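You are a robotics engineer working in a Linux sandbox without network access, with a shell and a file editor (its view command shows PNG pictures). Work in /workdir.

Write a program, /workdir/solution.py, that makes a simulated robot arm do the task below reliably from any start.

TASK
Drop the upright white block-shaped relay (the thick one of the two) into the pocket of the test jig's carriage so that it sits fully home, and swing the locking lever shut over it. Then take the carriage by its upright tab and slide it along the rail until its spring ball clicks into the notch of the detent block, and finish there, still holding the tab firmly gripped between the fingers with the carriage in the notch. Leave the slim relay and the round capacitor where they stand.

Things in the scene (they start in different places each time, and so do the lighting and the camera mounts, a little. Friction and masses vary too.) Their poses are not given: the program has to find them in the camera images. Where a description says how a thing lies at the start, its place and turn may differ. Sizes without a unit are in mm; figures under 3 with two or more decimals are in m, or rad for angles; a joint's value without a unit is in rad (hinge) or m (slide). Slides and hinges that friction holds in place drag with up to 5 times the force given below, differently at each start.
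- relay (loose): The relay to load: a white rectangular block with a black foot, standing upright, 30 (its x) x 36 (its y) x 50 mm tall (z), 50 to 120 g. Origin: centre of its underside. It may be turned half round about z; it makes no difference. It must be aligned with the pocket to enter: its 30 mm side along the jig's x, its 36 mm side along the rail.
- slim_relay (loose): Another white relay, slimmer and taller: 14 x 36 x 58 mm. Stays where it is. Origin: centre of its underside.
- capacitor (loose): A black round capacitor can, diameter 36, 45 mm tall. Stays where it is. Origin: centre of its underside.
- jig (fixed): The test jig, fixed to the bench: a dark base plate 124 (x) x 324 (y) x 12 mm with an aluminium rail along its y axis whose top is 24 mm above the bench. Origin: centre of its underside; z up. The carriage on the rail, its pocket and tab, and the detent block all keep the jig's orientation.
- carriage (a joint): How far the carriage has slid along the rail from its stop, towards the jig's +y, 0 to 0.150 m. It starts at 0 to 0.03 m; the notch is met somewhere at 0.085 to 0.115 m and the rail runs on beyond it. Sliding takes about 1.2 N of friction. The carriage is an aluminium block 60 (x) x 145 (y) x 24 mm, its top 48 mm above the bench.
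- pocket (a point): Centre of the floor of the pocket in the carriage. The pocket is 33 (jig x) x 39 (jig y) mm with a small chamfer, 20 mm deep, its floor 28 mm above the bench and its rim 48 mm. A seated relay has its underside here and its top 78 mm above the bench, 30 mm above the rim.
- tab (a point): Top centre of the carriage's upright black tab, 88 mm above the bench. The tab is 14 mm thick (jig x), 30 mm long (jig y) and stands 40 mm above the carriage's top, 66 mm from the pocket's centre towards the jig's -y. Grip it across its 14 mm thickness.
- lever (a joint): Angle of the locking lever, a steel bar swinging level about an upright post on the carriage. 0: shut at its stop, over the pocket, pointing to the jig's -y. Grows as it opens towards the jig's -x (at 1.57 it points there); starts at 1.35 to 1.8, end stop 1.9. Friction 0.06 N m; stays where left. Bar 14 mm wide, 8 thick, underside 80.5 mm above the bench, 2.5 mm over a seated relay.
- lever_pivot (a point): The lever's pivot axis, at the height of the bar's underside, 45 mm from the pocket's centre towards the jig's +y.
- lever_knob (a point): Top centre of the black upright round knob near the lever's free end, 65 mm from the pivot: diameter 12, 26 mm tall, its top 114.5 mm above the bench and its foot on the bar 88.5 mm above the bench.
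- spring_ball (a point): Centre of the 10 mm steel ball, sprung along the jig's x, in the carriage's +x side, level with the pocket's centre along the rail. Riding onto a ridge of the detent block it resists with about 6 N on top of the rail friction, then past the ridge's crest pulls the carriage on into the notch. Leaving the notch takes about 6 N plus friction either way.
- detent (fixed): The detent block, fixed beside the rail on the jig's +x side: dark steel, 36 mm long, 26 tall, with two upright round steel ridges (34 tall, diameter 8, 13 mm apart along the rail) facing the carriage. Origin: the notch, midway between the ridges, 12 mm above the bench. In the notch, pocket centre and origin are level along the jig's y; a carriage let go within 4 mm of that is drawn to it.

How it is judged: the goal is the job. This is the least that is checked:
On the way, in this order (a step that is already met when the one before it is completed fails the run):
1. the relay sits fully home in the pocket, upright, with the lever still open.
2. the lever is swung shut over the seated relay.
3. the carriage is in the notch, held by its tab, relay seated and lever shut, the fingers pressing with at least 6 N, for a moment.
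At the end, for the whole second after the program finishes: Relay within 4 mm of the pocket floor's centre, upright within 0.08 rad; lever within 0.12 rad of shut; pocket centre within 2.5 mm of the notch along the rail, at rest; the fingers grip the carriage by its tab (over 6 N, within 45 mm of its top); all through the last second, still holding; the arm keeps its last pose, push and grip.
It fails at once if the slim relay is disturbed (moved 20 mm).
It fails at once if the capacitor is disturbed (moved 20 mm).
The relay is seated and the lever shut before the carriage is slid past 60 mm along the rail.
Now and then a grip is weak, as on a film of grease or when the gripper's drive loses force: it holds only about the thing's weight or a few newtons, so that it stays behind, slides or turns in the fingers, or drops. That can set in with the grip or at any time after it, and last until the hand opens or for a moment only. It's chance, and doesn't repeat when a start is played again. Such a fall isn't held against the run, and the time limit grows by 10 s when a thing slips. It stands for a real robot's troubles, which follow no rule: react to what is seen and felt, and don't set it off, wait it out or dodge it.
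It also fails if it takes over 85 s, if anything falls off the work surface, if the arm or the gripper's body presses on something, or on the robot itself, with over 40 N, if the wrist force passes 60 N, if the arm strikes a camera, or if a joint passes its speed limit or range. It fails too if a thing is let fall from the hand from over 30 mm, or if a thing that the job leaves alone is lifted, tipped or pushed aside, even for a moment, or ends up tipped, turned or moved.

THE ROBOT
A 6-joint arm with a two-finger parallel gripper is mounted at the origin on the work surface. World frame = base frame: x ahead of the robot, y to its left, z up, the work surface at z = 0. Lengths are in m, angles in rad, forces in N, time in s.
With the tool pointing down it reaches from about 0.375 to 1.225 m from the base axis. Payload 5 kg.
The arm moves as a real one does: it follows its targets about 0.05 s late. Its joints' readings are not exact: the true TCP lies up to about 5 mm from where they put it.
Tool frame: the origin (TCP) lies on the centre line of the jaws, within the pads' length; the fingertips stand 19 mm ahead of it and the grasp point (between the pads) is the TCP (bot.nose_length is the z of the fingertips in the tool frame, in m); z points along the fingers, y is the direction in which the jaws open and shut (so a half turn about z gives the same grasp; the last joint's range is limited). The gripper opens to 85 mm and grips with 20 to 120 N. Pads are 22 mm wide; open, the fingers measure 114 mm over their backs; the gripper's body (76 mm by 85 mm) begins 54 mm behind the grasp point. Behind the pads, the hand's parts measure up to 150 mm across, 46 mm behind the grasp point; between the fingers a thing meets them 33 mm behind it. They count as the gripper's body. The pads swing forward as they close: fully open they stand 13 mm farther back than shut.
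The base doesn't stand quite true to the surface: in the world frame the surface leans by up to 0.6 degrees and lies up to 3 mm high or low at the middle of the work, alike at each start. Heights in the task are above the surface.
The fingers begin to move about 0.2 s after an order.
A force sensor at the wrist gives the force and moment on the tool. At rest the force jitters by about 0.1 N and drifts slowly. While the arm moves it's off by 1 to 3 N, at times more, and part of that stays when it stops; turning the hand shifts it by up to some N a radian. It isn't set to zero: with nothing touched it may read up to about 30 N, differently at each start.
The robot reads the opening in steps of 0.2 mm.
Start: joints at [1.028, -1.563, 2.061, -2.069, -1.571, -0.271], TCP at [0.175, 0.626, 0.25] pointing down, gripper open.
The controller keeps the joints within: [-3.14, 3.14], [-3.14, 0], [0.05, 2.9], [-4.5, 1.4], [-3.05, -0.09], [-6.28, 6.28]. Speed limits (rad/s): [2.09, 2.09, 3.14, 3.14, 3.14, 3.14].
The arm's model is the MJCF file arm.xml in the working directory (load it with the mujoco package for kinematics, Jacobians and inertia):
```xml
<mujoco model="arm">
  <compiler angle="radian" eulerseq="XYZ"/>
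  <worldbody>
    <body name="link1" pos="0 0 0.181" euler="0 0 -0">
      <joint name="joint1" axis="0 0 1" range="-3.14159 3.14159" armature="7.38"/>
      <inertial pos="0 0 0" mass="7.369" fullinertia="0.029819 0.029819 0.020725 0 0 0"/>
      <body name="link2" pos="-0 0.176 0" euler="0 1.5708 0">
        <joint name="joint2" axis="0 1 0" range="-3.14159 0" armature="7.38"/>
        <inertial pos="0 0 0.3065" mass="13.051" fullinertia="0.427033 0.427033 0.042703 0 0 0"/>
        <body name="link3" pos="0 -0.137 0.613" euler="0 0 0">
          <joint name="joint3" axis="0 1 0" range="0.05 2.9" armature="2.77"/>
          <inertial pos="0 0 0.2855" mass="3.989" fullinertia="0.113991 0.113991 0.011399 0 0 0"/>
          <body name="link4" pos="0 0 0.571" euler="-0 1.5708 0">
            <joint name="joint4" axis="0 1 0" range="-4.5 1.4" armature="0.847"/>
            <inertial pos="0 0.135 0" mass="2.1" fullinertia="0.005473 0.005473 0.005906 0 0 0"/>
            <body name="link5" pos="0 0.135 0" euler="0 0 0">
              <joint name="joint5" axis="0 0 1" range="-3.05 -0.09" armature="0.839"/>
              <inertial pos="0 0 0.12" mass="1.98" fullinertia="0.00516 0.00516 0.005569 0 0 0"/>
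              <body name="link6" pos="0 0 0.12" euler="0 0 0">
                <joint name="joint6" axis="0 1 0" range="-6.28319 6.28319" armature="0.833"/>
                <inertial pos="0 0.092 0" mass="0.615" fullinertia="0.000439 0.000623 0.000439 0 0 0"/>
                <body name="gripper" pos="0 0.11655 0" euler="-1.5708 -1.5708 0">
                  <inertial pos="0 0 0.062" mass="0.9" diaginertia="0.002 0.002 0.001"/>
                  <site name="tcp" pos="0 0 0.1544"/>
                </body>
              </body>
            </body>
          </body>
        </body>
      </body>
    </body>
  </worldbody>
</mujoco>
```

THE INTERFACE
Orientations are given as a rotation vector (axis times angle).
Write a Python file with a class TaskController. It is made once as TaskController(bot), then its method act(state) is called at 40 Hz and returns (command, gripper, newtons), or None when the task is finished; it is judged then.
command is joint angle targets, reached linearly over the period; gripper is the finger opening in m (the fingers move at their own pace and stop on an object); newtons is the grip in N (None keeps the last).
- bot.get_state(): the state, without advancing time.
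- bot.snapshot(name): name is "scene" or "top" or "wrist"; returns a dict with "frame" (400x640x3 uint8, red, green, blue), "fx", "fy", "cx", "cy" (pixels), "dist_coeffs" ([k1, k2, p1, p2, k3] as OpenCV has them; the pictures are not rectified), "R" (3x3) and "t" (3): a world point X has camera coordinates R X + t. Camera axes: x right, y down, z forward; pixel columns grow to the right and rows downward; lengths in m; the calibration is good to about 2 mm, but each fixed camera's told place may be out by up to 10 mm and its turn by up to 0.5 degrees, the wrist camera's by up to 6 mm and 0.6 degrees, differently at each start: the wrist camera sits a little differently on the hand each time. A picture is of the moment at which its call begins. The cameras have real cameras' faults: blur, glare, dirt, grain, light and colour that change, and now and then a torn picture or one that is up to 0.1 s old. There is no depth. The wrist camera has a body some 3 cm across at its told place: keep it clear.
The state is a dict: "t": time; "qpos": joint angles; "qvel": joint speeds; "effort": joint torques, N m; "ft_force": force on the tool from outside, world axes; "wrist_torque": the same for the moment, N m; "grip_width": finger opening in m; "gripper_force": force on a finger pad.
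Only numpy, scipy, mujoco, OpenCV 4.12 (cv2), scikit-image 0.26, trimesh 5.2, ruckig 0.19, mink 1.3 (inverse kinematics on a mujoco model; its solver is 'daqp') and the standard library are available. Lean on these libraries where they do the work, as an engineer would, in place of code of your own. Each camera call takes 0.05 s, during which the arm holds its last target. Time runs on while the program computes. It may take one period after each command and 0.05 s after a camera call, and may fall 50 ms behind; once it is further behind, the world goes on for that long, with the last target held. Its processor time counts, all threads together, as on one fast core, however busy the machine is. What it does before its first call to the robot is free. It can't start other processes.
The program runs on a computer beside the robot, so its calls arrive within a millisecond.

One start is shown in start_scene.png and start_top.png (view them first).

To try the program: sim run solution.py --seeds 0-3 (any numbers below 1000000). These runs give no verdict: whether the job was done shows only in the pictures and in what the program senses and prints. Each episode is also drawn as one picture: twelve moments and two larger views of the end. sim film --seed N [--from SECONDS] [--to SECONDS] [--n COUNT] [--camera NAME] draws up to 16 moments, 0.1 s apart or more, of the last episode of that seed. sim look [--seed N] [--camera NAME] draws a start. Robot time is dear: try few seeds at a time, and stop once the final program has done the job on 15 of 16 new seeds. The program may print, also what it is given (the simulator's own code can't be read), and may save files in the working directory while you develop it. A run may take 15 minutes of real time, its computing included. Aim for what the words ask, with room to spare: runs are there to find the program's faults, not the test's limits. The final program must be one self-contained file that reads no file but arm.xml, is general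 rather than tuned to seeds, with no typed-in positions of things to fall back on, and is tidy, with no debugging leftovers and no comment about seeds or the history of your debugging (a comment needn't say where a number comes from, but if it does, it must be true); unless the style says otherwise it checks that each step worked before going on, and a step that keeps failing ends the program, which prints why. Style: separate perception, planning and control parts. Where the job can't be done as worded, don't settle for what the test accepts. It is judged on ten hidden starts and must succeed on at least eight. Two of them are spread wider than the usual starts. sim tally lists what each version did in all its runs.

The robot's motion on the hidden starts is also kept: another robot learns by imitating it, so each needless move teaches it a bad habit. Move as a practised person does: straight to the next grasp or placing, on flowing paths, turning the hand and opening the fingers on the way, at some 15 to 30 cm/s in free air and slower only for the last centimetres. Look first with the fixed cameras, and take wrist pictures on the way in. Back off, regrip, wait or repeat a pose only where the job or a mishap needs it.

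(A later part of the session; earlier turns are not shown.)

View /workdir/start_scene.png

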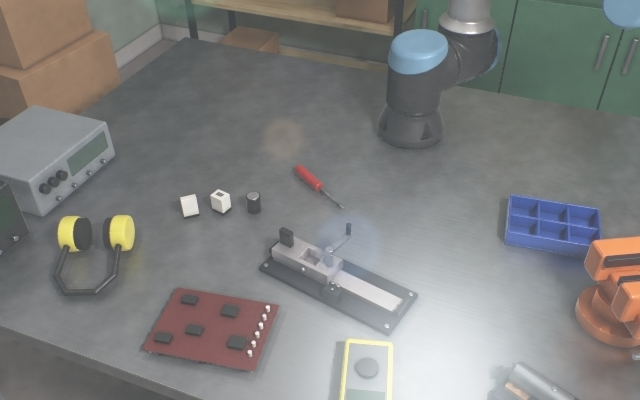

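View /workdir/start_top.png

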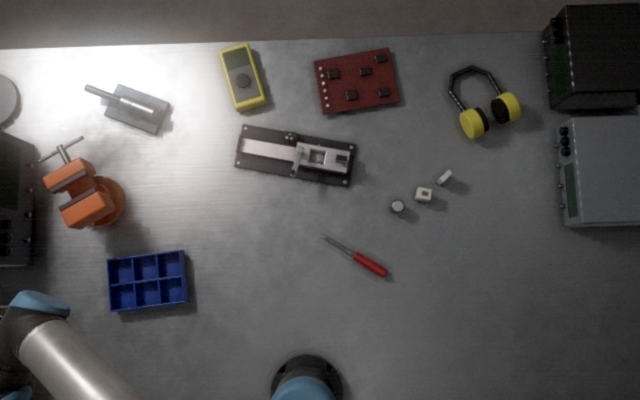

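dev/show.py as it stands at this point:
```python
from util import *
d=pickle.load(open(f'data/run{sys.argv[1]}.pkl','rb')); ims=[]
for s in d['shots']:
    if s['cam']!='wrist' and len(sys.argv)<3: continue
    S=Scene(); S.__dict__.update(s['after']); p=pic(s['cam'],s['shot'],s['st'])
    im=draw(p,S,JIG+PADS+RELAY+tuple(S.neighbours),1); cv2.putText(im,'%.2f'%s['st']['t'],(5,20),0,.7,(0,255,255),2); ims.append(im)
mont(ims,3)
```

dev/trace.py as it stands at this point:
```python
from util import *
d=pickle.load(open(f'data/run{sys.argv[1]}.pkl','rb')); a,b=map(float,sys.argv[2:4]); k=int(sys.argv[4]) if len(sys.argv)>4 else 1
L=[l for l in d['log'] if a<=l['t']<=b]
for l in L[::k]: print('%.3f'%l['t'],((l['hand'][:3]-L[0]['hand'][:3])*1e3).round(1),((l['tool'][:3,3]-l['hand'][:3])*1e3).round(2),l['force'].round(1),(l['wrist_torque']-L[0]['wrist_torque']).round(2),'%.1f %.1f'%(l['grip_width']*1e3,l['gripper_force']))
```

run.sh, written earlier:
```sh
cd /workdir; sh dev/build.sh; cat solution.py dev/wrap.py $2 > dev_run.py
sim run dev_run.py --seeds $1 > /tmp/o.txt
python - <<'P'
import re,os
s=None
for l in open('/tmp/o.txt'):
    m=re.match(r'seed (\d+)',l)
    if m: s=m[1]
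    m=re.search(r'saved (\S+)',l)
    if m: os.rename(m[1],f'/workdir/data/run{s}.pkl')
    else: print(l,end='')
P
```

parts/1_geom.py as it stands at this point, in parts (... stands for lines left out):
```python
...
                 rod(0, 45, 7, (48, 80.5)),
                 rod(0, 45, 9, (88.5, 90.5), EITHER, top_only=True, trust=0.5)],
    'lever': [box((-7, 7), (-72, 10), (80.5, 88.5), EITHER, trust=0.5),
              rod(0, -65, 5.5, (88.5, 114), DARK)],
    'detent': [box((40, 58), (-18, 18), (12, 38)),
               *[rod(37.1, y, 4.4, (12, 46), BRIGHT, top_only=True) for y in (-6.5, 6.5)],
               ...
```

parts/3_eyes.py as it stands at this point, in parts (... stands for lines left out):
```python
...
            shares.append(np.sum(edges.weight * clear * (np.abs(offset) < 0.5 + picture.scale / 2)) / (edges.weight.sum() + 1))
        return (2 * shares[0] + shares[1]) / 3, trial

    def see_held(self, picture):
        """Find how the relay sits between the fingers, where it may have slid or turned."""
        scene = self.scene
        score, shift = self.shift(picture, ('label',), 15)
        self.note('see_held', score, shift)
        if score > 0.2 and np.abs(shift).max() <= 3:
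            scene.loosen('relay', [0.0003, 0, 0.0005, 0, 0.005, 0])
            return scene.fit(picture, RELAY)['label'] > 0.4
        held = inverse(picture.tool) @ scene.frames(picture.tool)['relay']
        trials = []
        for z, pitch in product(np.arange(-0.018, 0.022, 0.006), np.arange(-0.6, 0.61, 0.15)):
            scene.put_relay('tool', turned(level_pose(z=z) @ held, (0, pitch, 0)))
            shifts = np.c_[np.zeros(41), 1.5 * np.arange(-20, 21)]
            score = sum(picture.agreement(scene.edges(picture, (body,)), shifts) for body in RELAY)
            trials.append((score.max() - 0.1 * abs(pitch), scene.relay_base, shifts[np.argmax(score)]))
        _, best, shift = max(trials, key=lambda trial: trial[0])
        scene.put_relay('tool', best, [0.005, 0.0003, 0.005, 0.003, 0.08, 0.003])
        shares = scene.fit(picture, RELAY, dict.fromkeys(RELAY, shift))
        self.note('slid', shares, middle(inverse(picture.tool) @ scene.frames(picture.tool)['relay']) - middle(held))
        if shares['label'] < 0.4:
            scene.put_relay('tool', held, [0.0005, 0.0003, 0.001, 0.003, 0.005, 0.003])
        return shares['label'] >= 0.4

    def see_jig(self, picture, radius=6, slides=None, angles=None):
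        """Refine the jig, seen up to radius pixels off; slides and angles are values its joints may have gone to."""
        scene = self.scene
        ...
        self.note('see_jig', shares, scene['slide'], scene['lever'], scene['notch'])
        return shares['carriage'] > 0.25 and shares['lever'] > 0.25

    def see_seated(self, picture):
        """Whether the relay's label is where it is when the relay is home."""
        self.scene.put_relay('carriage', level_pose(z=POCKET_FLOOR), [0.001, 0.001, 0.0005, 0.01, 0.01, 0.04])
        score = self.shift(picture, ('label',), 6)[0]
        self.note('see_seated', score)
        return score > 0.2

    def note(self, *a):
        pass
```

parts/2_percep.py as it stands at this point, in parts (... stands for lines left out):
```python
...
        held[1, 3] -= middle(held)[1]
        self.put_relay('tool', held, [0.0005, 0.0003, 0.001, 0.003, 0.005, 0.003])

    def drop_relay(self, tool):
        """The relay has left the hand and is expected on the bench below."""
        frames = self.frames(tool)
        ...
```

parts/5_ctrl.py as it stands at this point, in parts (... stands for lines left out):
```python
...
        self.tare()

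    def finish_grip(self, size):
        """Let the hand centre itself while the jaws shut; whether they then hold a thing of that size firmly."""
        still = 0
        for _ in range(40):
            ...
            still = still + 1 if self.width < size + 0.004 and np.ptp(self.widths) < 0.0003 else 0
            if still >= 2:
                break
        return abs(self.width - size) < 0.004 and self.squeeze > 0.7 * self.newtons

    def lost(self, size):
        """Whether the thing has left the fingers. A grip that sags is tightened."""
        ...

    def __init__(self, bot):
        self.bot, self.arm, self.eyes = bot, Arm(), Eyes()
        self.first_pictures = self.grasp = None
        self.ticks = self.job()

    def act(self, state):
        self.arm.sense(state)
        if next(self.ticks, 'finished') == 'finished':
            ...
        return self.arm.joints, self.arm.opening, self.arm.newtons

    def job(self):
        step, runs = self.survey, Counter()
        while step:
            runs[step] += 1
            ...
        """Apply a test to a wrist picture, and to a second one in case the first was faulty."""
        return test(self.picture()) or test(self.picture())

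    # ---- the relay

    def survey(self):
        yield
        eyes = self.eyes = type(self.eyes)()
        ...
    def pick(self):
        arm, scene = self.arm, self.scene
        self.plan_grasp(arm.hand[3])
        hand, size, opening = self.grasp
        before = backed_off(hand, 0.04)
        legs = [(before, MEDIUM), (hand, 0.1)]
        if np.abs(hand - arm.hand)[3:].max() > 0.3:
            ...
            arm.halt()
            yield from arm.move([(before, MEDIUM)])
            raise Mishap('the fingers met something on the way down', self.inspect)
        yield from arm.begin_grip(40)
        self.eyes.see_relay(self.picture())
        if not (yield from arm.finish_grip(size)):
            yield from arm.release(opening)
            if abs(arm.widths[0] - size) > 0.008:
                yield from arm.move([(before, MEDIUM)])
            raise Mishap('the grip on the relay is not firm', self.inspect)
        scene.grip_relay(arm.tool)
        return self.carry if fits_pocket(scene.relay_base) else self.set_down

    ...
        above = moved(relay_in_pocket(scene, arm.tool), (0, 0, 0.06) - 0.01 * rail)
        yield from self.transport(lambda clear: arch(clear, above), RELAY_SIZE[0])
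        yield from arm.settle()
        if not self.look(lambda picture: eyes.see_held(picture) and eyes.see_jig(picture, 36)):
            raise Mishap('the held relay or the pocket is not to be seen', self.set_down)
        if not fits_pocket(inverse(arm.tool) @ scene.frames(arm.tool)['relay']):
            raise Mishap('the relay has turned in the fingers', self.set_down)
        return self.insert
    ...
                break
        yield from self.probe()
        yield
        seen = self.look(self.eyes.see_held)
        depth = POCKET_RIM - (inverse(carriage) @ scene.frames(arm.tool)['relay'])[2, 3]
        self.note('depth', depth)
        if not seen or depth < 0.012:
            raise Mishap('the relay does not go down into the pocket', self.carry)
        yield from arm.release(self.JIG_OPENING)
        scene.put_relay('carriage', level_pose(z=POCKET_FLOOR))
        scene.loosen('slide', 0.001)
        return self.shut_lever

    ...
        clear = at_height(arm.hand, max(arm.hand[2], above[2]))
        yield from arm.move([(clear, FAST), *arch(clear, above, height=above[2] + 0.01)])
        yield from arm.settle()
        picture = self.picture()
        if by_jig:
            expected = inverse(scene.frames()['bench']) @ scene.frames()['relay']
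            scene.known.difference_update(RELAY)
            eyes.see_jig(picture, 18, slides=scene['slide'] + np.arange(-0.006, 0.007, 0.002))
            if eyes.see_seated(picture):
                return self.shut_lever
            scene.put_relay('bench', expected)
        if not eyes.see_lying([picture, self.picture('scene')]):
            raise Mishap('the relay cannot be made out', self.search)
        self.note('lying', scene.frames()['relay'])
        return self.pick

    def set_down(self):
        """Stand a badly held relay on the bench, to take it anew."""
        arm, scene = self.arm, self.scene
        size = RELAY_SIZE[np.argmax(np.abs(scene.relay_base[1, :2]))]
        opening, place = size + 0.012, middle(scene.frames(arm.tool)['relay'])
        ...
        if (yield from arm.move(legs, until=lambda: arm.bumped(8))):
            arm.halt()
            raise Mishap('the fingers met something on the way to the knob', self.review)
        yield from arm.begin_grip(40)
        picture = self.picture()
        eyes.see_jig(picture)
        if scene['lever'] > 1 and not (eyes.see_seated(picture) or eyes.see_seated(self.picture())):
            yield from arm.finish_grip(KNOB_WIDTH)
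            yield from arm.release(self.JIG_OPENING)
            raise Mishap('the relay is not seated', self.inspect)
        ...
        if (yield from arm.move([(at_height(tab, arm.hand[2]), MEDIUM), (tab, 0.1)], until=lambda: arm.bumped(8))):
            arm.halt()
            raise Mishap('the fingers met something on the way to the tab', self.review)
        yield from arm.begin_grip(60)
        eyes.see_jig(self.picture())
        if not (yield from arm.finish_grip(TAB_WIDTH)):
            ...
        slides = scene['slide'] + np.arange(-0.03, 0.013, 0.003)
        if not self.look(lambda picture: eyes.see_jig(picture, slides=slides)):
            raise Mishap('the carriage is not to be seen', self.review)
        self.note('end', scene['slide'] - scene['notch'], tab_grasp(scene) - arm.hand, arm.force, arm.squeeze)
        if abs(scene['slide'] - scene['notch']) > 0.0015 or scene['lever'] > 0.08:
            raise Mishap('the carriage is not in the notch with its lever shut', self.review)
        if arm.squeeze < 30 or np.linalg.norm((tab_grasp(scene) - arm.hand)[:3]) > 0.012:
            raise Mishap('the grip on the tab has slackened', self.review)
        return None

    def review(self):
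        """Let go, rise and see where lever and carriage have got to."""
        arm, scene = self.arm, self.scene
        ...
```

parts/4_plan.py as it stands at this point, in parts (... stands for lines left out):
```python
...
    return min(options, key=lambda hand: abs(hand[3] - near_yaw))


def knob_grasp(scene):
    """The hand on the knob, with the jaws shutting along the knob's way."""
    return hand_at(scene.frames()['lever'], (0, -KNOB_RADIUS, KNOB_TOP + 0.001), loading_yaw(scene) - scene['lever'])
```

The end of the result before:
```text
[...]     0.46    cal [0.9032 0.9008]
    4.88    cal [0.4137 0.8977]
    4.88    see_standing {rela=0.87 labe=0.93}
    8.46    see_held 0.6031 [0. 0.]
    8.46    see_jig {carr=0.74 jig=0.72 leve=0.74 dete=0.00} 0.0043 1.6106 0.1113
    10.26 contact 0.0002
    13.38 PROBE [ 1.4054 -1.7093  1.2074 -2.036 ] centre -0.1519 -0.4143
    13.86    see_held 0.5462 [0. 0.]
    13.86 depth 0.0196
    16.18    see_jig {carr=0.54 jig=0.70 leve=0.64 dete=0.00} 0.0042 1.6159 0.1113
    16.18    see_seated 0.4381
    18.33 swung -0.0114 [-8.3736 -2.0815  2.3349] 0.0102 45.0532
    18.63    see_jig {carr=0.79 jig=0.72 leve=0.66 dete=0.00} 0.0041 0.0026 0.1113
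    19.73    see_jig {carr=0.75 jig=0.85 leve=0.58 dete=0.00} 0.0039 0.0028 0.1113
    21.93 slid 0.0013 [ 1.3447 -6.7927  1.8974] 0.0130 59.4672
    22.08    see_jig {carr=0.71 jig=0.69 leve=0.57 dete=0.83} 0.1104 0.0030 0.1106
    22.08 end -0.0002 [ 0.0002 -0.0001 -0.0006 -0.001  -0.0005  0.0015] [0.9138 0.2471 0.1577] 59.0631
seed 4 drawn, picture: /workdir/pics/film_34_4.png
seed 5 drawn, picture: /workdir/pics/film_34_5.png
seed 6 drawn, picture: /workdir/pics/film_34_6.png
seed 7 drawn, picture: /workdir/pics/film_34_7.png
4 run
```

```bash
cd /workdir; export OMP_NUM_THREADS=1; python dev/show.py 4; python dev/trace.py 4 20.8 22.9 2; python dev/trace.py 7 20 22.1 3;
```

View /workdir/pics/z.png

```text
20.817 [0. 0. 0.] [ 0.01 -0.02  0.02] [-0.2  0.2  0. ] [0. 0. 0.] 37.6 0.0
20.867 [0. 0. 0.] [-0.    0.01 -0.01] [0.1 0.  0.1] [-0.    0.01  0.01] 30.5 0.0
20.917 [0. 0. 0.] [ 0.    0.   -0.02] [-0.1  0.1  0. ] [0.   0.01 0.  ] 23.0 0.0
20.967 [0. 0. 0.] [-0.01 -0.    0.  ] [-0.1 -0.   0.1] [0.   0.01 0.  ] 15.4 0.0
21.017 [-0.1  0.   0. ] [ 0.06 -0.02  0.12] [-9.9  0.6 14. ] [ 0.38  2.09 -0.02] 13.0 62.1
21.067 [-0.1  0.   0. ] [ 0.05 -0.01  0.09] [-4.2  0.1  7. ] [ 0.05  1.14 -0.04] 13.0 61.2
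21.117 [-0.1  0.3  0.1] [-0.01 -0.21  0.09] [-2.2 -0.2  4.7] [ 0.01  0.72 -0.05] 13.0 60.9
21.167 [0.2 1.1 0.1] [-0.25 -0.89  0.06] [-2.7 -2.2  4.3] [-0.86  1.05 -0.04] 13.0 60.9
21.217 [0.8 3.  0.1] [-0.69 -2.34  0.03] [-3.7 -3.8  5.1] [-0.97  1.15 -0.02] 13.0 61.0
21.267 [1.7 6.2 0.2] [-1.23 -4.19 -0.  ] [-3.7 -4.2  4.7] [-1.09  1.03 -0.01] 13.0 61.0
21.317 [ 3.1 10.6  0.2] [-1.76 -6.03 -0.02] [-2.8 -4.8  4. ] [-1.18  0.89 -0.  ] 13.0 60.9
21.367 [ 4.6 15.9  0.3] [-2.19 -7.42 -0.02] [-2.5 -4.5  2.9] [-1.2   0.77  0.01] 13.0 60.9
21.417 [ 6.4 21.6  0.3] [-2.41 -8.16 -0.02] [-2.4 -4.5  3. ] [-1.11  0.81  0.  ] 13.0 60.9
21.467 [ 8.1 27.3  0.3] [-2.44 -8.36 -0.01] [-1.8 -4.3  3.2] [-1.07  0.72 -0.01] 13.0 60.8
21.517 [ 9.8 33.1  0.4] [-2.43 -8.34 -0.01] [-2.5 -3.5  3. ] [-1.06  0.66 -0.04] 13.0 60.7
21.567 [11.5 38.8  0.4] [-2.38 -8.29  0.03] [-2.3 -4.   2.7] [-1.09  0.56 -0.05] 13.0 60.7
21.617 [13.2 44.2  0.4] [-2.28 -8.    0.02] [-1.7 -4.4  2.9] [-1.09  0.49 -0.05] 13.0 60.7
21.667 [14.6 49.1  0.4] [-2.01 -7.25  0.07] [-0.6 -3.8  2.3] [-1.05  0.38 -0.05] 13.0 60.7
21.717 [15.8 52.9  0.5] [-1.62 -5.99  0.08] [-0.7 -3.8  2. ] [-1.    0.28 -0.05] 13.0 60.7
21.767 [16.6 55.7  0.5] [-1.13 -4.47  0.11] [-0.2 -3.1  1.6] [-0.97  0.19 -0.05] 13.0 60.7
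21.817 [17.1 57.5  0.5] [-0.69 -3.06  0.14] [ 0.2 -3.2  2. ] [-0.94  0.14 -0.06] 13.0 60.7
21.867 [17.5 58.7  0.5] [-0.35 -2.05  0.15] [ 0.1 -3.1  1.9] [-1.02  0.07 -0.08] 13.0 60.7
21.917 [17.8 59.7  0.5] [-0.21 -1.59  0.15] [ 0.3 -3.8  2.2] [-1.08  0.07 -0.06] 13.0 60.7
21.967 [18.1 60.6  0.5] [-0.17 -1.52  0.16] [ 0.2 -4.2  2.8] [-1.12  0.1  -0.04] 13.0 60.7
22.017 [18.4 61.6  0.5] [-0.17 -1.54  0.17] [ 0.  -4.4  3.1] [-1.58  0.4  -0.03] 13.0 60.8
22.067 [18.6 62.6  0.6] [-0.24 -1.75  0.1 ] [-3.3 -9.9  6.5] [-2.63  1.04 -0.02] 13.0 61.3
22.117 [18.9 63.5  0.6] [-0.26 -1.8   0.1 ] [-2.  -9.2  4.1] [-2.44  0.6  -0.02] 13.0 61.1
22.167 [19.2 64.5  0.6] [-0.29 -1.81  0.09] [-0.4 -8.5  2.1] [-2.26  0.29 -0.01] 13.0 60.9
22.217 [19.5 65.4  0.6] [-0.28 -1.8   0.1 ] [ 0.3 -7.5  1.5] [-2.03  0.18 -0.04] 13.0 60.9
22.267 [19.8 66.4  0.6] [-0.26 -1.77  0.09] [ 0.6 -6.8  1.1] [-1.81  0.06 -0.03] 13.0 60.9
22.317 [20.1 67.3  0.6] [-0.25 -1.73  0.09] [ 1.  -6.3  1. ] [-1.58 -0.07 -0.04] 13.0 60.8
22.367 [20.4 68.3  0.6] [-0.2  -1.67  0.13] [ 2.  -5.2  0.3] [-1.38 -0.21 -0.06] 13.0 60.7
22.417 [20.7 69.3  0.6] [-0.21 -1.61  0.1 ] [ 2.2 -4.3  0.1] [-1.16 -0.34 -0.05] 13.0 60.7
22.467 [21.  70.2  0.6] [-0.2  -1.59  0.11] [ 2.1 -3.3 -0.3] [-0.95 -0.43 -0.06] 13.0 60.6
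22.517 [21.2 71.2  0.6] [-0.18 -1.54  0.11] [ 2.7 -2.6 -0.7] [-0.73 -0.57 -0.05] 13.0 60.6
22.567 [21.5 72.1  0.6] [-0.15 -1.53  0.13] [ 3.3 -2.  -1.4] [-0.54 -0.71 -0.05] 13.0 60.5
22.617 [21.8 73.1  0.7] [-0.15 -1.46  0.13] [ 3.6 -1.2 -1.6] [-0.32 -0.79 -0.06] 13.0 60.4
22.667 [22.1 74.   0.7] [-0.14 -1.37  0.13] [ 3.8 -0.3 -1.7] [-0.09 -0.86 -0.06] 13.0 60.4
22.717 [22.1 73.   0.8] [0.08 0.17 0.02] [-1.5 -8.2  3.6] [-2.24  0.76 -0.02] 13.0 61.2
22.767 [22.1 73.   0.8] [ 0.08 -0.05  0.02] [-0.1 -1.   0.5] [-0.33  0.08 -0.03] 13.0 60.6
22.867 [22.1 73.   0.8] [ 0.06 -0.07  0.02] [ 0.8 -1.1 -0.1] [-0.36 -0.06 -0.05] 13.0 60.6
20.008 [0. 0. 0.] [-0.01  0.01 -0.  ] [-0.1 -0.1  0.1] [0. 0. 0.] 15.4 0.0
20.083 [-0.3  0.1  0. ] [ 0.08 -0.06  0.11] [-11.9   4.9  18.7] [ 1.17  3.1  -0.17] 13.0 60.4
20.158 [-0.3  0.3  0.2] [ 0.03 -0.23 -0.01] [-2.1  1.3  5.5] [ 0.2   0.38 -0.18] 13.0 58.7
20.233 [-0.   1.9  0.2] [-0.26 -1.65  0.06] [ 2.3 -5.6 -5.3] [-1.81 -0.28 -0.19] 13.0 58.4
20.308 [0.8 6.4 0.2] [-0.76 -4.4   0.05] [-0.5 -6.9 -1.7] [-1.76  0.47 -0.15] 13.0 59.0
20.383 [ 2.2 13.6  0.2] [-1.23 -7.1   0.04] [-1.8 -6.7 -0.4] [-1.76  0.67 -0.14] 13.0 59.1
20.458 [ 3.8 22.2  0.3] [-1.49 -8.49  0.04] [-1.2 -6.8 -0.6] [-1.71  0.48 -0.16] 13.0 59.0
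20.533 [ 5.5 31.   0.3] [-1.49 -8.75  0.08] [-0.5 -6.8 -1. ] [-1.67  0.24 -0.17] 13.0 59.0
20.608 [ 7.2 39.9  0.4] [-1.44 -8.69  0.1 ] [ 0.8 -7.1 -1.1] [-1.7   0.07 -0.18] 13.0 58.9
20.683 [ 8.9 48.7  0.4] [-1.41 -8.67  0.11] [ 1.2 -6.8 -1.2] [-1.73 -0.01 -0.17] 13.0 58.9
20.758 [10.6 57.5  0.5] [-1.37 -8.66  0.14] [ 1.3 -6.9 -1.1] [-1.75 -0.12 -0.17] 13.0 58.9
20.833 [12.2 66.4  0.5] [-1.35 -8.66  0.15] [ 2.6 -6.3 -0.2] [-1.79 -0.21 -0.18] 13.0 58.9
20.908 [13.9 75.   0.6] [-1.27 -8.46  0.17] [ 1.8 -6.2 -0.3] [-1.77 -0.22 -0.17] 13.0 59.0
20.983 [15.3 82.3  0.6] [-1.03 -7.28  0.19] [ 2.6 -6.2 -0.5] [-1.72 -0.38 -0.18] 13.0 59.0
21.058 [16.3 87.3  0.6] [-0.61 -5.08  0.22] [ 3.7 -5.9 -0.9] [-1.62 -0.48 -0.18] 13.0 59.0
21.133 [16.8 90.   0.6] [-0.19 -2.93  0.26] [ 2.8 -5.1  0.3] [-1.56 -0.29 -0.2 ] 13.0 59.1
21.208 [17.1 91.7  0.6] [ 0.02 -1.88  0.25] [ 1.9 -5.6  1.2] [-1.61 -0.11 -0.2 ] 13.0 59.2
21.283 [17.4 93.1  0.7] [ 0.02 -1.85  0.27] [ -0.2 -10.7   1.7] [-3.36  0.55 -0.17] 13.0 59.4
21.358 [17.7 94.6  0.7] [ 0.02 -2.    0.28] [ -0.6 -11.1   1.5] [-2.97  0.43 -0.15] 13.0 59.4
21.433 [18.  96.1  0.7] [ 0.03 -1.98  0.28] [ -0.1 -10.    1.7] [-2.6   0.32 -0.15] 13.0 59.4
21.508 [18.3 97.6  0.7] [ 0.04 -1.93  0.29] [ 0.2 -8.4  1.9] [-2.24  0.18 -0.16] 13.0 59.4
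21.583 [18.5 99.   0.7] [ 0.04 -1.86  0.26] [ 1.1 -7.1  1.5] [-1.89  0.05 -0.19] 13.0 59.4
21.658 [ 18.8 100.5   0.7] [ 0.09 -1.83  0.29] [ 1.6 -5.7  1.4] [-1.54 -0.09 -0.17] 13.0 59.4
21.733 [ 19.1 102.    0.7] [ 0.09 -1.75  0.28] [ 2.1 -5.   1.5] [-1.21 -0.23 -0.18] 13.0 59.3
21.808 [ 19.4 103.4   0.7] [ 0.11 -1.7   0.28] [ 2.6 -3.7  1.5] [-0.88 -0.37 -0.17] 13.0 59.3
21.883 [ 19.7 104.9   0.7] [ 0.11 -1.62  0.28] [ 3.2 -2.3  1.9] [-0.54 -0.48 -0.17] 13.0 59.4
21.958 [ 20.  104.2   1. ] [0.04 0.2  0.03] [ -0.3 -10.8   1.2] [-2.77  0.24 -0.17] 13.0 59.3
22.033 [ 20.  104.2   1. ] [ 0.04 -0.05  0.03] [0.9 0.2 0.2] [ 0.04  0.1  -0.17] 13.0 59.1
```

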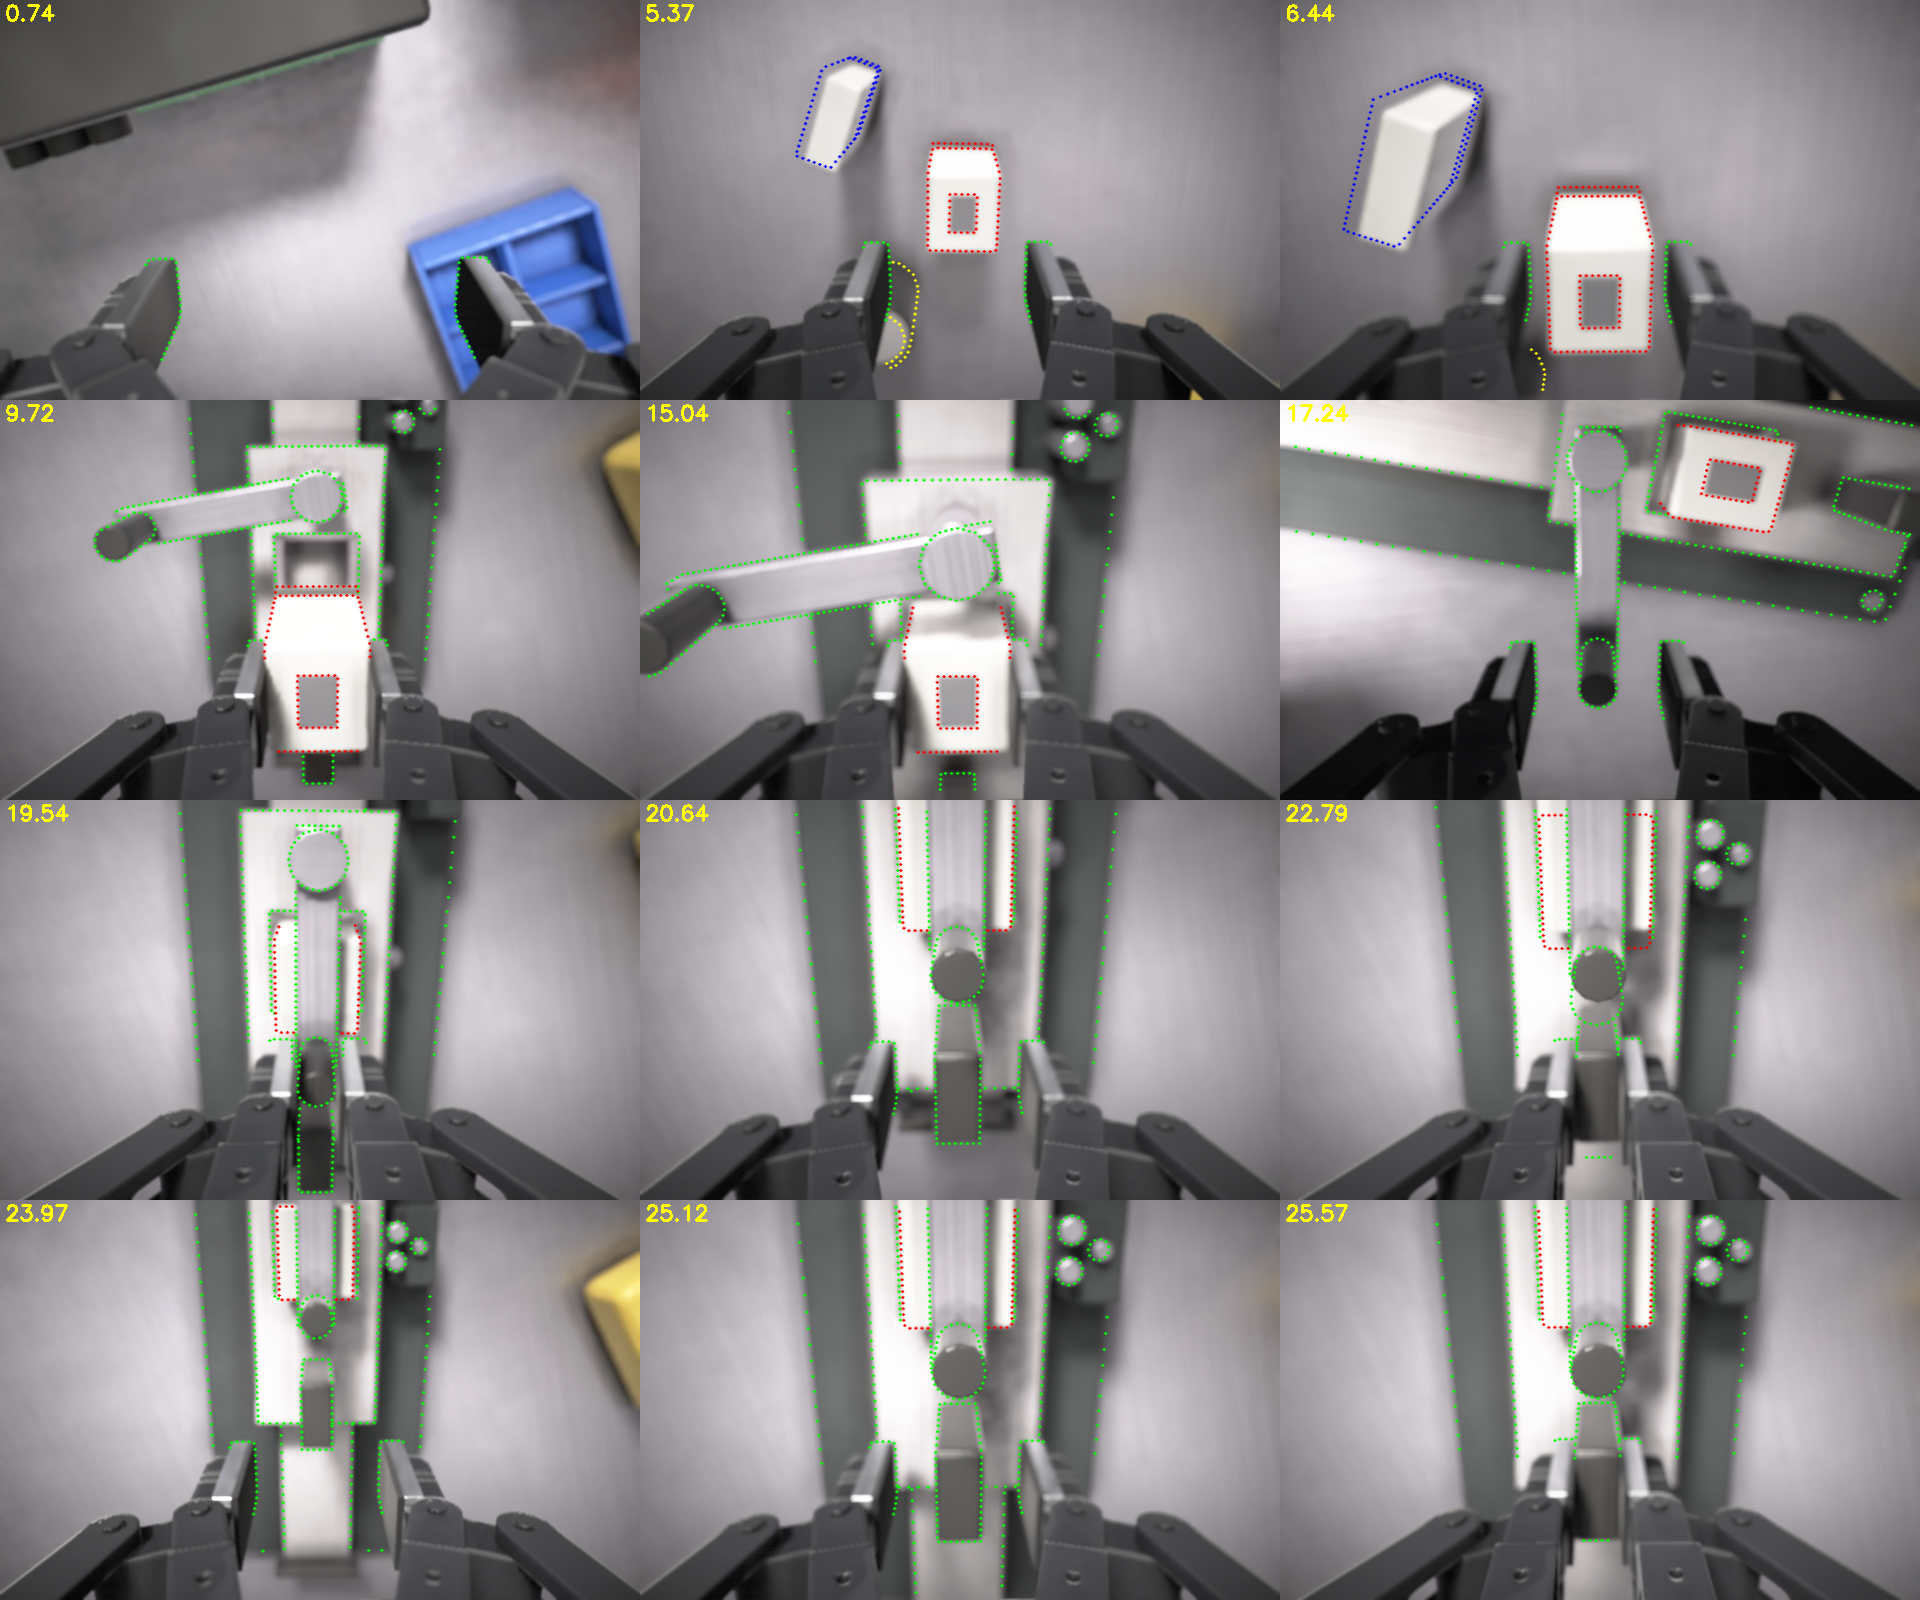

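```bash
cd /workdir; export OMP_NUM_THREADS=1; python - <<'E'
def edit(p,*pairs):
    s=open(p).read()
    for a,b in pairs:
        if isinstance(a,tuple):
            i=s.index(a[0]); j=s.index(a[1],i); s=s[:i]+b+s[j:]
        else:
            assert a in s,a
            s=s.replace(a,b)
    open(p,'w').write(s)
open('dev/ed.py','w').write('''def edit(p,*pairs):
    s=open(p).read()
    for a,b in pairs:
        if isinstance(a,tuple):
            i=s.index(a[0]); j=s.index(a[1],i); s=s[:i]+b+s[j:]
        else:
            assert a in s,a
            s=s.replace(a,b)
    open(p,'w').write(s)
''')
edit('parts/1_geom.py',("rod(0, -65, 5.5, (88.5, 114), DARK)],","rod(0, -65, 5.5, (88.5, 114), DARK, trust=0.6), rod(0, -65, 5.6, (114.2,), DARK, trust=0.8)],"))
edit('parts/3_eyes.py',
(("    def see_held(","    def see_jig("),'''    def see_held(self, picture):
        """Follow the relay between the fingers; unless it is seen to have slid or turned, it has not."""
        scene = self.scene
        scene.loosen('relay', [0.0003, 0, 0.0005, 0, 0.005, 0])
        if np.abs(self.shift(picture, ('label',), 15)[1]).max() <= 3:
            shares = scene.fit(picture, RELAY, least=0.4)
            self.note('see_held', shares)
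            if shares['label'] > 0.4:
                return
        held, trial = inverse(picture.tool) @ scene.frames(picture.tool)['relay'], copy.deepcopy(scene)
        shifts, guesses = np.c_[np.zeros(41), 1.5 * np.arange(-20, 21)], []
        for z, pitch in product(np.arange(-0.018, 0.022, 0.006), np.arange(-0.6, 0.61, 0.15)):
            trial.relay_base, trial['relay'] = turned(level_pose(z=z) @ held, (0, pitch, 0)), 0
            score = sum(picture.agreement(trial.edges(picture, (body,)), shifts) for body in RELAY)
            guesses.append((score.max() - 0.1 * abs(pitch), trial.relay_base, shifts[np.argmax(score)]))
        _, best, shift = max(guesses, key=lambda guess: guess[0])
        trial.put_relay('tool', best, [0.005, 0.0003, 0.005, 0.003, 0.08, 0.003])
        shares = trial.fit(picture, RELAY, dict.fromkeys(RELAY, shift))
        self.note('slid', shares, middle(inverse(picture.tool) @ trial.frames(picture.tool)['relay']) - middle(held), tilt_of(inverse(picture.tool) @ trial.frames(picture.tool)['relay']))
        if shares['label'] > 0.55:
            vars(scene).update(vars(trial))

'''),
(("    def see_seated(","    def note("),'''    def see_seated(self, picture):
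        """Whether the relay's label is where it is when the relay is home."""
        trial = copy.deepcopy(self.scene)
        trial.put_relay('carriage', level_pose(z=POCKET_FLOOR), [0.001, 0.001, 0.0005, 0.01, 0.01, 0.04])
        shifts = grid(6, 1.5)
        shift = shifts[np.argmax(picture.agreement(trial.edges(picture, ('label',)), shifts))]
        share = trial.fit(picture, ('label',), {'label': shift})['label']
        self.note('see_seated', share)
        return share > 0.5

'''))
edit('parts/2_percep.py',('''    def drop_relay(''','''    def seat_relay(self):
        self.put_relay('carriage', level_pose(z=POCKET_FLOOR))

    def drop_relay('''))
edit('parts/5_ctrl.py',
("self.first_pictures = self.grasp = None\n","self.first_pictures = self.grasp = None\n        self.seen_seated = False\n        self.runs = Counter()\n"),
("step, runs = self.survey, Counter()","step, runs = self.survey, self.runs"),
('''    # ---- the relay

''','''    def grip(self, size, newtons, see):
        """Shut the fingers, with a look meanwhile, and once more if they press weakly; whether they hold."""
        arm, opening = self.arm, self.arm.opening
        for _ in range(2):
            yield from arm.begin_grip(newtons)
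            see(self.picture())
            yield from arm.finish_grip(size)
            touching = abs(arm.width - size) < 0.004
            if touching and arm.squeeze > 0.7 * newtons:
                return True
            self.note('weak', arm.width, arm.squeeze)
            yield from arm.release(opening)
            if not touching:
                break
        return False

    # ---- the relay

'''),
('''jaws shut; whether they then hold a thing of that size firmly."""''','''jaws shut on a thing of some size."""'''),
('''        return abs(self.width - size) < 0.004 and self.squeeze > 0.7 * self.newtons
''',''),
("        hand, size, opening = self.grasp\n","        hand, size, _ = self.grasp\n"),
(("        yield from arm.begin_grip(40)\n        self.eyes.see_relay","        scene.grip_relay"),'''        if not (yield from self.grip(size, 40, self.eyes.see_relay)):
            yield from arm.move([(before, MEDIUM)])
            raise Mishap('the fingers get no firm grip on the relay', self.inspect)
'''),
(("        if not self.look(lambda picture: eyes.see_held","        if not fits_pocket(inv"),'''        picture = self.picture()
        eyes.see_held(picture)
        if not (eyes.see_jig(picture, 36) or eyes.see_jig(self.picture(), 36)):
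            raise Mishap('the pocket is not to be seen', self.carry)
'''),
("        seen = self.look(self.eyes.see_held)\n","        self.eyes.see_held(self.picture())\n"),
('''        if not seen or depth < 0.012:
            raise Mishap('the relay does not go down into the pocket', self.carry)
''','''        if depth < 0.012:
            raise Mishap('the relay does not go down into the pocket',
                         self.carry if self.runs[self.insert] % 2 else self.set_down)
'''),
("        scene.put_relay('carriage', level_pose(z=POCKET_FLOOR))\n","        scene.seat_relay()\n"),
(("        if by_jig:\n            expected","        self.note('lying'"),'''        scene.known.difference_update(RELAY)
        if by_jig:
            eyes.see_jig(picture, 18, slides=scene['slide'] + np.arange(-0.006, 0.007, 0.002))
        if not (by_jig and eyes.see_seated(picture)):
            if not eyes.see_lying([picture, self.picture('scene')]):
                raise Mishap('the relay cannot be made out', self.search)
            self.note('lying', scene.frames()['relay'])
            if not is_home(scene):
                return self.pick
        scene.seat_relay()
        self.seen_seated, arm.opening = True, self.JIG_OPENING
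        return self.shut_lever
'''),
('''        self.note('lying', scene.frames()['relay'])
        return self.pick

    def set_down''','''
    def set_down'''),
(("        yield from arm.begin_grip(40)\n        picture","        shut_yaw,"),'''
        def see(picture):
            eyes.see_jig(picture)
            self.seen_seated = self.seen_seated or eyes.see_seated(picture) or eyes.see_seated(self.picture())

        firm = yield from self.grip(KNOB_WIDTH, 40, see)
        if not self.seen_seated:
            yield from arm.release(self.JIG_OPENING)
            raise Mishap('the relay is not seated', self.inspect)
        if not firm:
            raise Mishap('the fingers get no firm grip on the knob', self.review)

'''),
(("        yield from arm.begin_grip(60)","        self.note('end'"),'''        if not (yield from self.grip(TAB_WIDTH, 50, eyes.see_jig)):
            raise Mishap('the fingers get no firm grip on the tab', self.review)
        clicked = yield from self.push_to_notch()
        if arm.lost(TAB_WIDTH):
            raise Mishap('the tab slipped out of the fingers', self.review)
        yield from arm.settle()
        scene.loosen('slide', 0.002)
        slides = None if clicked else scene['slide'] + np.arange(-0.03, 0.013, 0.003)
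        if not self.look(lambda picture: eyes.see_jig(picture, slides=slides)):
            raise Mishap('the carriage is not to be seen', self.review)
'''),
("if abs(scene['slide'] - scene['notch']) > 0.0015 or","if abs(scene['slide'] - scene['notch']) > (0.002 if clicked else 0.001) or"),
('''    def review(self):''','''    def push_to_notch(self):
        """Move the gripped carriage to the notch; whether the ball was felt to click in."""
        arm, scene = self.arm, self.scene
        axes, start = scene.frames()['carriage'][:3, :3].T, arm.hand
        distance = abs(scene['notch'] - scene['slide'])
        way = axes[1] * np.sign(scene['notch'] - scene['slide'])
        crest, drawn_in, clicked = 0.0, distance < 0.009, False

        def stopped():
            # The ball resists up the near ridge, pulls past its crest and at once resists again on the far ridge.
            nonlocal crest, drawn_in, clicked
            left, resistance = distance - (arm.tool[:3, 3] - start[:3]) @ way, -arm.force @ way
            if left < 0.016:
                crest = max(crest, resistance)
                drawn_in = drawn_in or resistance < crest - 4
                clicked = distance > 0.004 and left < 0.003 and drawn_in and arm.jolt(-way) > 3
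            return clicked or arm.lost(TAB_WIDTH) or np.linalg.norm(arm.force) > 30

        if distance > 0.0005:
            near, far = max(distance - 0.018, 0), distance + (0.005 if distance > 0.004 else 0)
            yield from arm.move([(moved(start, near * way), 0.12), (moved(start, far * way), 0.02)],
                                until=stopped, soft=lambda: axes[::2])
            arm.halt()
        self.note('slid', clicked, distance - (arm.hand - start)[:3] @ way, crest, arm.width, arm.squeeze)
        scene['slide'] = scene['notch'] if clicked else scene['slide'] + (arm.hand - start)[:3] @ axes[1]
        return clicked

    def review(self):'''))
edit('parts/4_plan.py',('''def knob_grasp(''','''def is_home(scene):
    frames = scene.frames()
    relay = inverse(frames['carriage']) @ frames['relay']
    return relay[2, 2] > 0.99 and np.linalg.norm(relay[:3, 3] - (0, 0, POCKET_FLOOR)) < 0.006


def knob_grasp('''))
E
sh dev/run.sh 8-15 | grep -v -E "find_relay|slim|capac|drawn|printed"
```

```text
seed 8: ran (20.2 s, 0.45 s of it while the program computed)
  peaks (forces smoothed over 0.04 s; joint_speed as a share of its limit): {'wrist_N': 11.91, 'joint_speed': 0.53}
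    0.57    cal [0.6761 0.8890]
    4.95    cal [0.8364 0.8886]
    4.95    see_standing {rela=0.82 labe=0.92}
    9.00    see_held {rela=0.88 labe=0.93}
    9.00    see_jig {carr=0.66 jig=0.78 leve=0.73 dete=0.00} 0.0040 1.5055 0.0970
    10.78 contact 0.0005
    10.85    see_held {rela=0.87 labe=0.91}
    10.85 depth 0.0197
    13.12    see_jig {carr=0.68 jig=0.77 leve=0.73 dete=0.00} 0.0037 1.5075 0.0970
    13.12    see_seated 0.9107
    15.22 swung -0.0170 [-4.8394 -4.6842  3.7124] 0.0102 45.2748
    15.53    see_jig {carr=0.74 jig=0.79 leve=0.49 dete=0.00} 0.0039 0.0001 0.0971
    16.65    see_jig {carr=0.79 jig=0.77 leve=0.68 dete=0.00} 0.0038 0.0009 0.0970
    18.75 slid True 0.0010 12.4884 0.0131 49.4759
    18.90    see_jig {carr=0.70 jig=0.71 leve=0.72 dete=0.81} 0.0963 0.0011 0.0967
    18.90 end -0.0004 [ 0.0002 -0.0001 -0.0003  0.0002 -0.0014 -0.0001] [-0.9197 -0.1007  1.4611] 49.5465
seed 9: ran (20.35 s, 0.3 s of it while the program computed)
  peaks (forces smoothed over 0.04 s; joint_speed as a share of its limit): {'wrist_N': 12.77, 'joint_speed': 0.55}
    0.47    cal [0.7689 0.8894]
    4.92    cal [0.8500 0.8881]
    4.92    see_standing {rela=0.83 labe=0.90}
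    8.85    see_held {rela=0.80 labe=0.84}
    8.85    see_jig {carr=0.63 jig=0.48 leve=0.72 dete=0.00} 0.0230 1.7843 0.1131
    10.65 contact 0.0002
    10.72    see_held {rela=0.65 labe=0.71}
    10.72 depth 0.0198
    13.15    see_jig {carr=0.68 jig=0.57 leve=0.67 dete=0.00} 0.0227 1.7882 0.1132
    13.15    see_seated 0.9088
    15.45 swung -0.0169 [-4.4446 -1.6006  3.3411] 0.0102 45.0794
    15.75    see_jig {carr=0.71 jig=0.38 leve=0.58 dete=0.00} 0.0233 -0.0008 0.1133
    16.85    see_jig {carr=0.61 jig=0.43 leve=0.75 dete=0.00} 0.0233 -0.0031 0.1133
    18.90 slid True 0.0012 9.6040 0.0131 51.5833
    19.05    see_jig {carr=0.67 jig=0.32 leve=0.77 dete=0.58} 0.1126 -0.0029 0.1131
    19.05 end -0.0005 [-0.0002 -0.      0.0004 -0.0009 -0.0008  0.0006] [ 0.5319 -2.5143 -0.1188] 51.2488
seed 10: ran (19.61 s, 0.36 s of it while the program computed)
  peaks (forces smoothed over 0.04 s; joint_speed as a share of its limit): {'wrist_N': 13.55, 'joint_speed': 0.55}
    0.53    cal [0.9088 0.9112]
    5.06    cal [0.8841 0.1329]
    5.06    see_standing {rela=0.91 labe=0.93}
    8.76    see_held {rela=0.79 labe=0.93}
    8.76    see_jig {carr=0.75 jig=0.56 leve=0.66 dete=0.88} 0.0251 1.4799 0.0888
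    10.51 contact 0.0010
    10.58    see_held {rela=0.81 labe=0.91}
    10.58 depth 0.0192
    12.83    see_jig {carr=0.55 jig=0.75 leve=0.70 dete=0.00} 0.0253 1.4816 0.0889
    12.83    see_seated 0.8985
    14.88 swung -0.0107 [-9.7765 -0.1463  6.1184] 0.0102 45.3103
    15.18    see_jig {carr=0.79 jig=0.55 leve=0.50 dete=0.80} 0.0253 -0.0021 0.0889
    16.28    see_jig {carr=0.69 jig=0.61 leve=0.68 dete=0.00} 0.0253 -0.0016 0.0889
    18.16 slid True 0.0003 11.9151 0.0131 50.1870
    18.31    see_jig {carr=0.74 jig=0.61 leve=0.75 dete=0.82} 0.0886 -0.0011 0.0889
    18.31 end -0.0004 [ 0.0002  0.     -0.0006  0.0002 -0.0001  0.0008] [-0.4276 -0.1089  0.5435] 49.7590
seed 11: ran (21.58 s, 0.66 s of it while the program computed)
  peaks (forces smoothed over 0.04 s; joint_speed as a share of its limit): {'wrist_N': 23.29, 'joint_speed': 0.56}
    0.83    cal [0.8067 0.9089]
    6.01    cal [0.6954 0.8980]
    6.01    see_standing {rela=0.84 labe=0.93}
    10.31    see_held {rela=0.85 labe=0.94}
    10.31    see_jig {carr=0.74 jig=0.75 leve=0.66 dete=0.00} 0.0164 1.5553 0.1133
    12.08 contact 0.0006
    12.16    see_held {rela=0.89 labe=0.93}
    12.16 depth 0.0193
    14.46    see_jig {carr=0.66 jig=0.74 leve=0.72 dete=0.00} 0.0162 1.5609 0.1134
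    14.46    see_seated 0.9185
    16.61 swung -0.0193 [-8.6786 -1.372   5.4295] 0.0102 45.1303
    16.91    see_jig {carr=0.73 jig=0.77 leve=0.58 dete=0.00} 0.0162 -0.0001 0.1134
    18.03    see_jig {carr=0.77 jig=0.79 leve=0.55 dete=0.00} 0.0162 -0.0003 0.1134
    20.13 slid True 0.0014 10.2583 0.0131 49.1715
    20.28    see_jig {carr=0.76 jig=0.72 leve=0.68 dete=0.79} 0.1126 -0.0000 0.1131
    20.28 end -0.0005 [ 0.0002 -0.0003 -0.0005 -0.0018 -0.0009  0.0012] [ 0.5034 -2.2056 -0.3965] 49.1792
seed 12: ran (19.95 s, 0.25 s of it while the program computed)
  peaks (forces smoothed over 0.04 s; joint_speed as a share of its limit): {'wrist_N': 11.5, 'joint_speed': 0.56}
    0.42    cal [0.7300 0.8969]
    4.67    cal [0.8962 0.8513]
    4.67    see_standing {rela=0.75 labe=0.91}
    8.68    see_held {rela=0.69 labe=0.90}
    8.68    see_jig {carr=0.65 jig=0.09 leve=0.67 dete=0.83} 0.0286 1.7513 0.0921
    10.43 contact 0.0009
    10.50    see_held {rela=0.59 labe=0.79}
    10.50 depth 0.0189
    12.90    see_jig {carr=0.61 jig=0.41 leve=0.66 dete=0.00} 0.0279 1.7524 0.0921
    12.90    see_seated 0.8991
    15.22 swung -0.0271 [-6.7763 -1.4717  2.4095] 0.0102 44.5373
    15.53    see_jig {carr=0.63 jig=0.14 leve=0.64 dete=0.84} 0.0282 -0.0066 0.0922
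    16.62    see_jig {carr=0.49 jig=0.41 leve=0.76 dete=0.00} 0.0284 -0.0068 0.0923
    18.50 slid True 0.0004 12.4295 0.0130 58.3147
    18.65    see_jig {carr=0.50 jig=0.33 leve=0.75 dete=0.69} 0.0921 -0.0066 0.0923
    18.65 end -0.0002 [-0.0001  0.0004 -0.0002  0.0012 -0.0002  0.0005] [ 1.1374 -1.126  -0.0227] 57.7808
seed 13: ran (20.17 s, 0.3 s of it while the program computed)
  peaks (forces smoothed over 0.04 s; joint_speed as a share of its limit): {'wrist_N': 11.26, 'joint_speed': 0.56}
    0.47    cal [0.7414 0.9090]
    4.90    cal [0.9062 0.8637]
    4.90    see_standing {rela=0.78 labe=0.92}
    8.68    see_held {rela=0.82 labe=0.94}
    8.68    see_jig {carr=0.64 jig=0.79 leve=0.73 dete=0.00} 0.0233 1.7762 0.1136
    10.43 contact 0.0010
    10.50    see_held {rela=0.79 labe=0.92}
    10.50 depth 0.0192
    12.93    see_jig {carr=0.66 jig=0.86 leve=0.71 dete=0.00} 0.0227 1.7814 0.1136
    12.93    see_seated 0.9093
    15.25 swung -0.0229 [-9.0905 -2.6018  1.6318] 0.0104 44.0165
    15.55    see_jig {carr=0.70 jig=0.78 leve=0.39 dete=0.00} 0.0229 -0.0122 0.1137
    16.65    see_jig {carr=0.70 jig=0.76 leve=0.69 dete=0.00} 0.0228 -0.0094 0.1137
    18.73 slid True 0.0009 10.4787 0.0131 50.9767
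    18.88    see_jig {carr=0.72 jig=0.74 leve=0.73 dete=0.64} 0.1131 -0.0085 0.1136
    18.88 end -0.0005 [-0.0002 -0.0002 -0.0001 -0.0013 -0.0012  0.0006] [ 0.1845 -1.8779  0.2434] 50.4746
seed 14: ran (19.92 s, 0.25 s of it while the program computed)
  peaks (forces smoothed over 0.04 s; joint_speed as a share of its limit): {'wrist_N': 13.66, 'joint_speed': 0.54}
    0.42    cal [0.7774 0.8862]
    4.85    cal [0.8918 0.6983]
    4.85    see_standing {rela=0.79 labe=0.92}
    8.82    see_held {rela=0.84 labe=0.85}
    8.82    see_jig {carr=0.74 jig=0.37 leve=0.68 dete=0.76} 0.0263 1.5900 0.1012
    10.57 contact 0.0010
    10.65    see_held {rela=0.56 labe=0.70}
    10.65 depth 0.0191
    12.97    see_jig {carr=0.59 jig=0.45 leve=0.69 dete=0.00} 0.0260 1.5901 0.1013
    12.97    see_seated 0.9234
    15.12 swung -0.0152 [-2.9981 -4.1536  3.6463] 0.0102 45.1139
    15.43    see_jig {carr=0.72 jig=0.37 leve=0.69 dete=0.66} 0.0264 -0.0010 0.1014
    16.52    see_jig {carr=0.64 jig=0.46 leve=0.75 dete=0.00} 0.0264 -0.0030 0.1014
    18.48 slid True 0.0006 8.9675 0.0130 53.1335
    18.62    see_jig {carr=0.66 jig=0.36 leve=0.76 dete=0.70} 0.1010 -0.0027 0.1015
    18.62 end -0.0004 [-0.0002  0.      0.0001 -0.0006 -0.0006  0.0014] [ 0.2576 -1.0301  0.2702] 52.6945
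seed 15: ran (20.37 s, 0.33 s of it while the program computed)
  peaks (forces smoothed over 0.04 s; joint_speed as a share of its limit): {'wrist_N': 12.49, 'joint_speed': 0.57}
    0.50    cal [0.7781 0.9139]
    5.08    cal [0.8931 0.7968]
    5.08    see_standing {rela=0.89 labe=0.93}
    9.38    see_held {rela=0.88 labe=0.92}
    9.38    see_jig {carr=0.73 jig=0.55 leve=0.70 dete=0.83} 0.0271 1.5579 0.0895
    11.18 contact 0.0001
    11.25    see_held {rela=0.73 labe=0.88}
    11.25 depth 0.0199
    13.55    see_jig {carr=0.63 jig=0.75 leve=0.68 dete=0.00} 0.0270 1.5582 0.0895
    13.55    see_seated 0.9144
    15.65 swung -0.0098 [-6.946   0.9529  4.1795] 0.0102 44.7159
    15.95    see_jig {carr=0.77 jig=0.54 leve=0.62 dete=0.83} 0.0272 -0.0014 0.0895
    17.05    see_jig {carr=0.73 jig=0.77 leve=0.78 dete=0.00} 0.0273 -0.0014 0.0895
    18.93 slid True 0.0001 10.4515 0.0131 49.8712
    19.07    see_jig {carr=0.79 jig=0.74 leve=0.76 dete=0.72} 0.0898 -0.0008 0.0896
    19.07 end 0.0002 [ 0.0001  0.0005 -0.0002 -0.0016 -0.0005 -0.0001] [ 1.457  -1.1365 -1.6832] 49.3549
8 run
```

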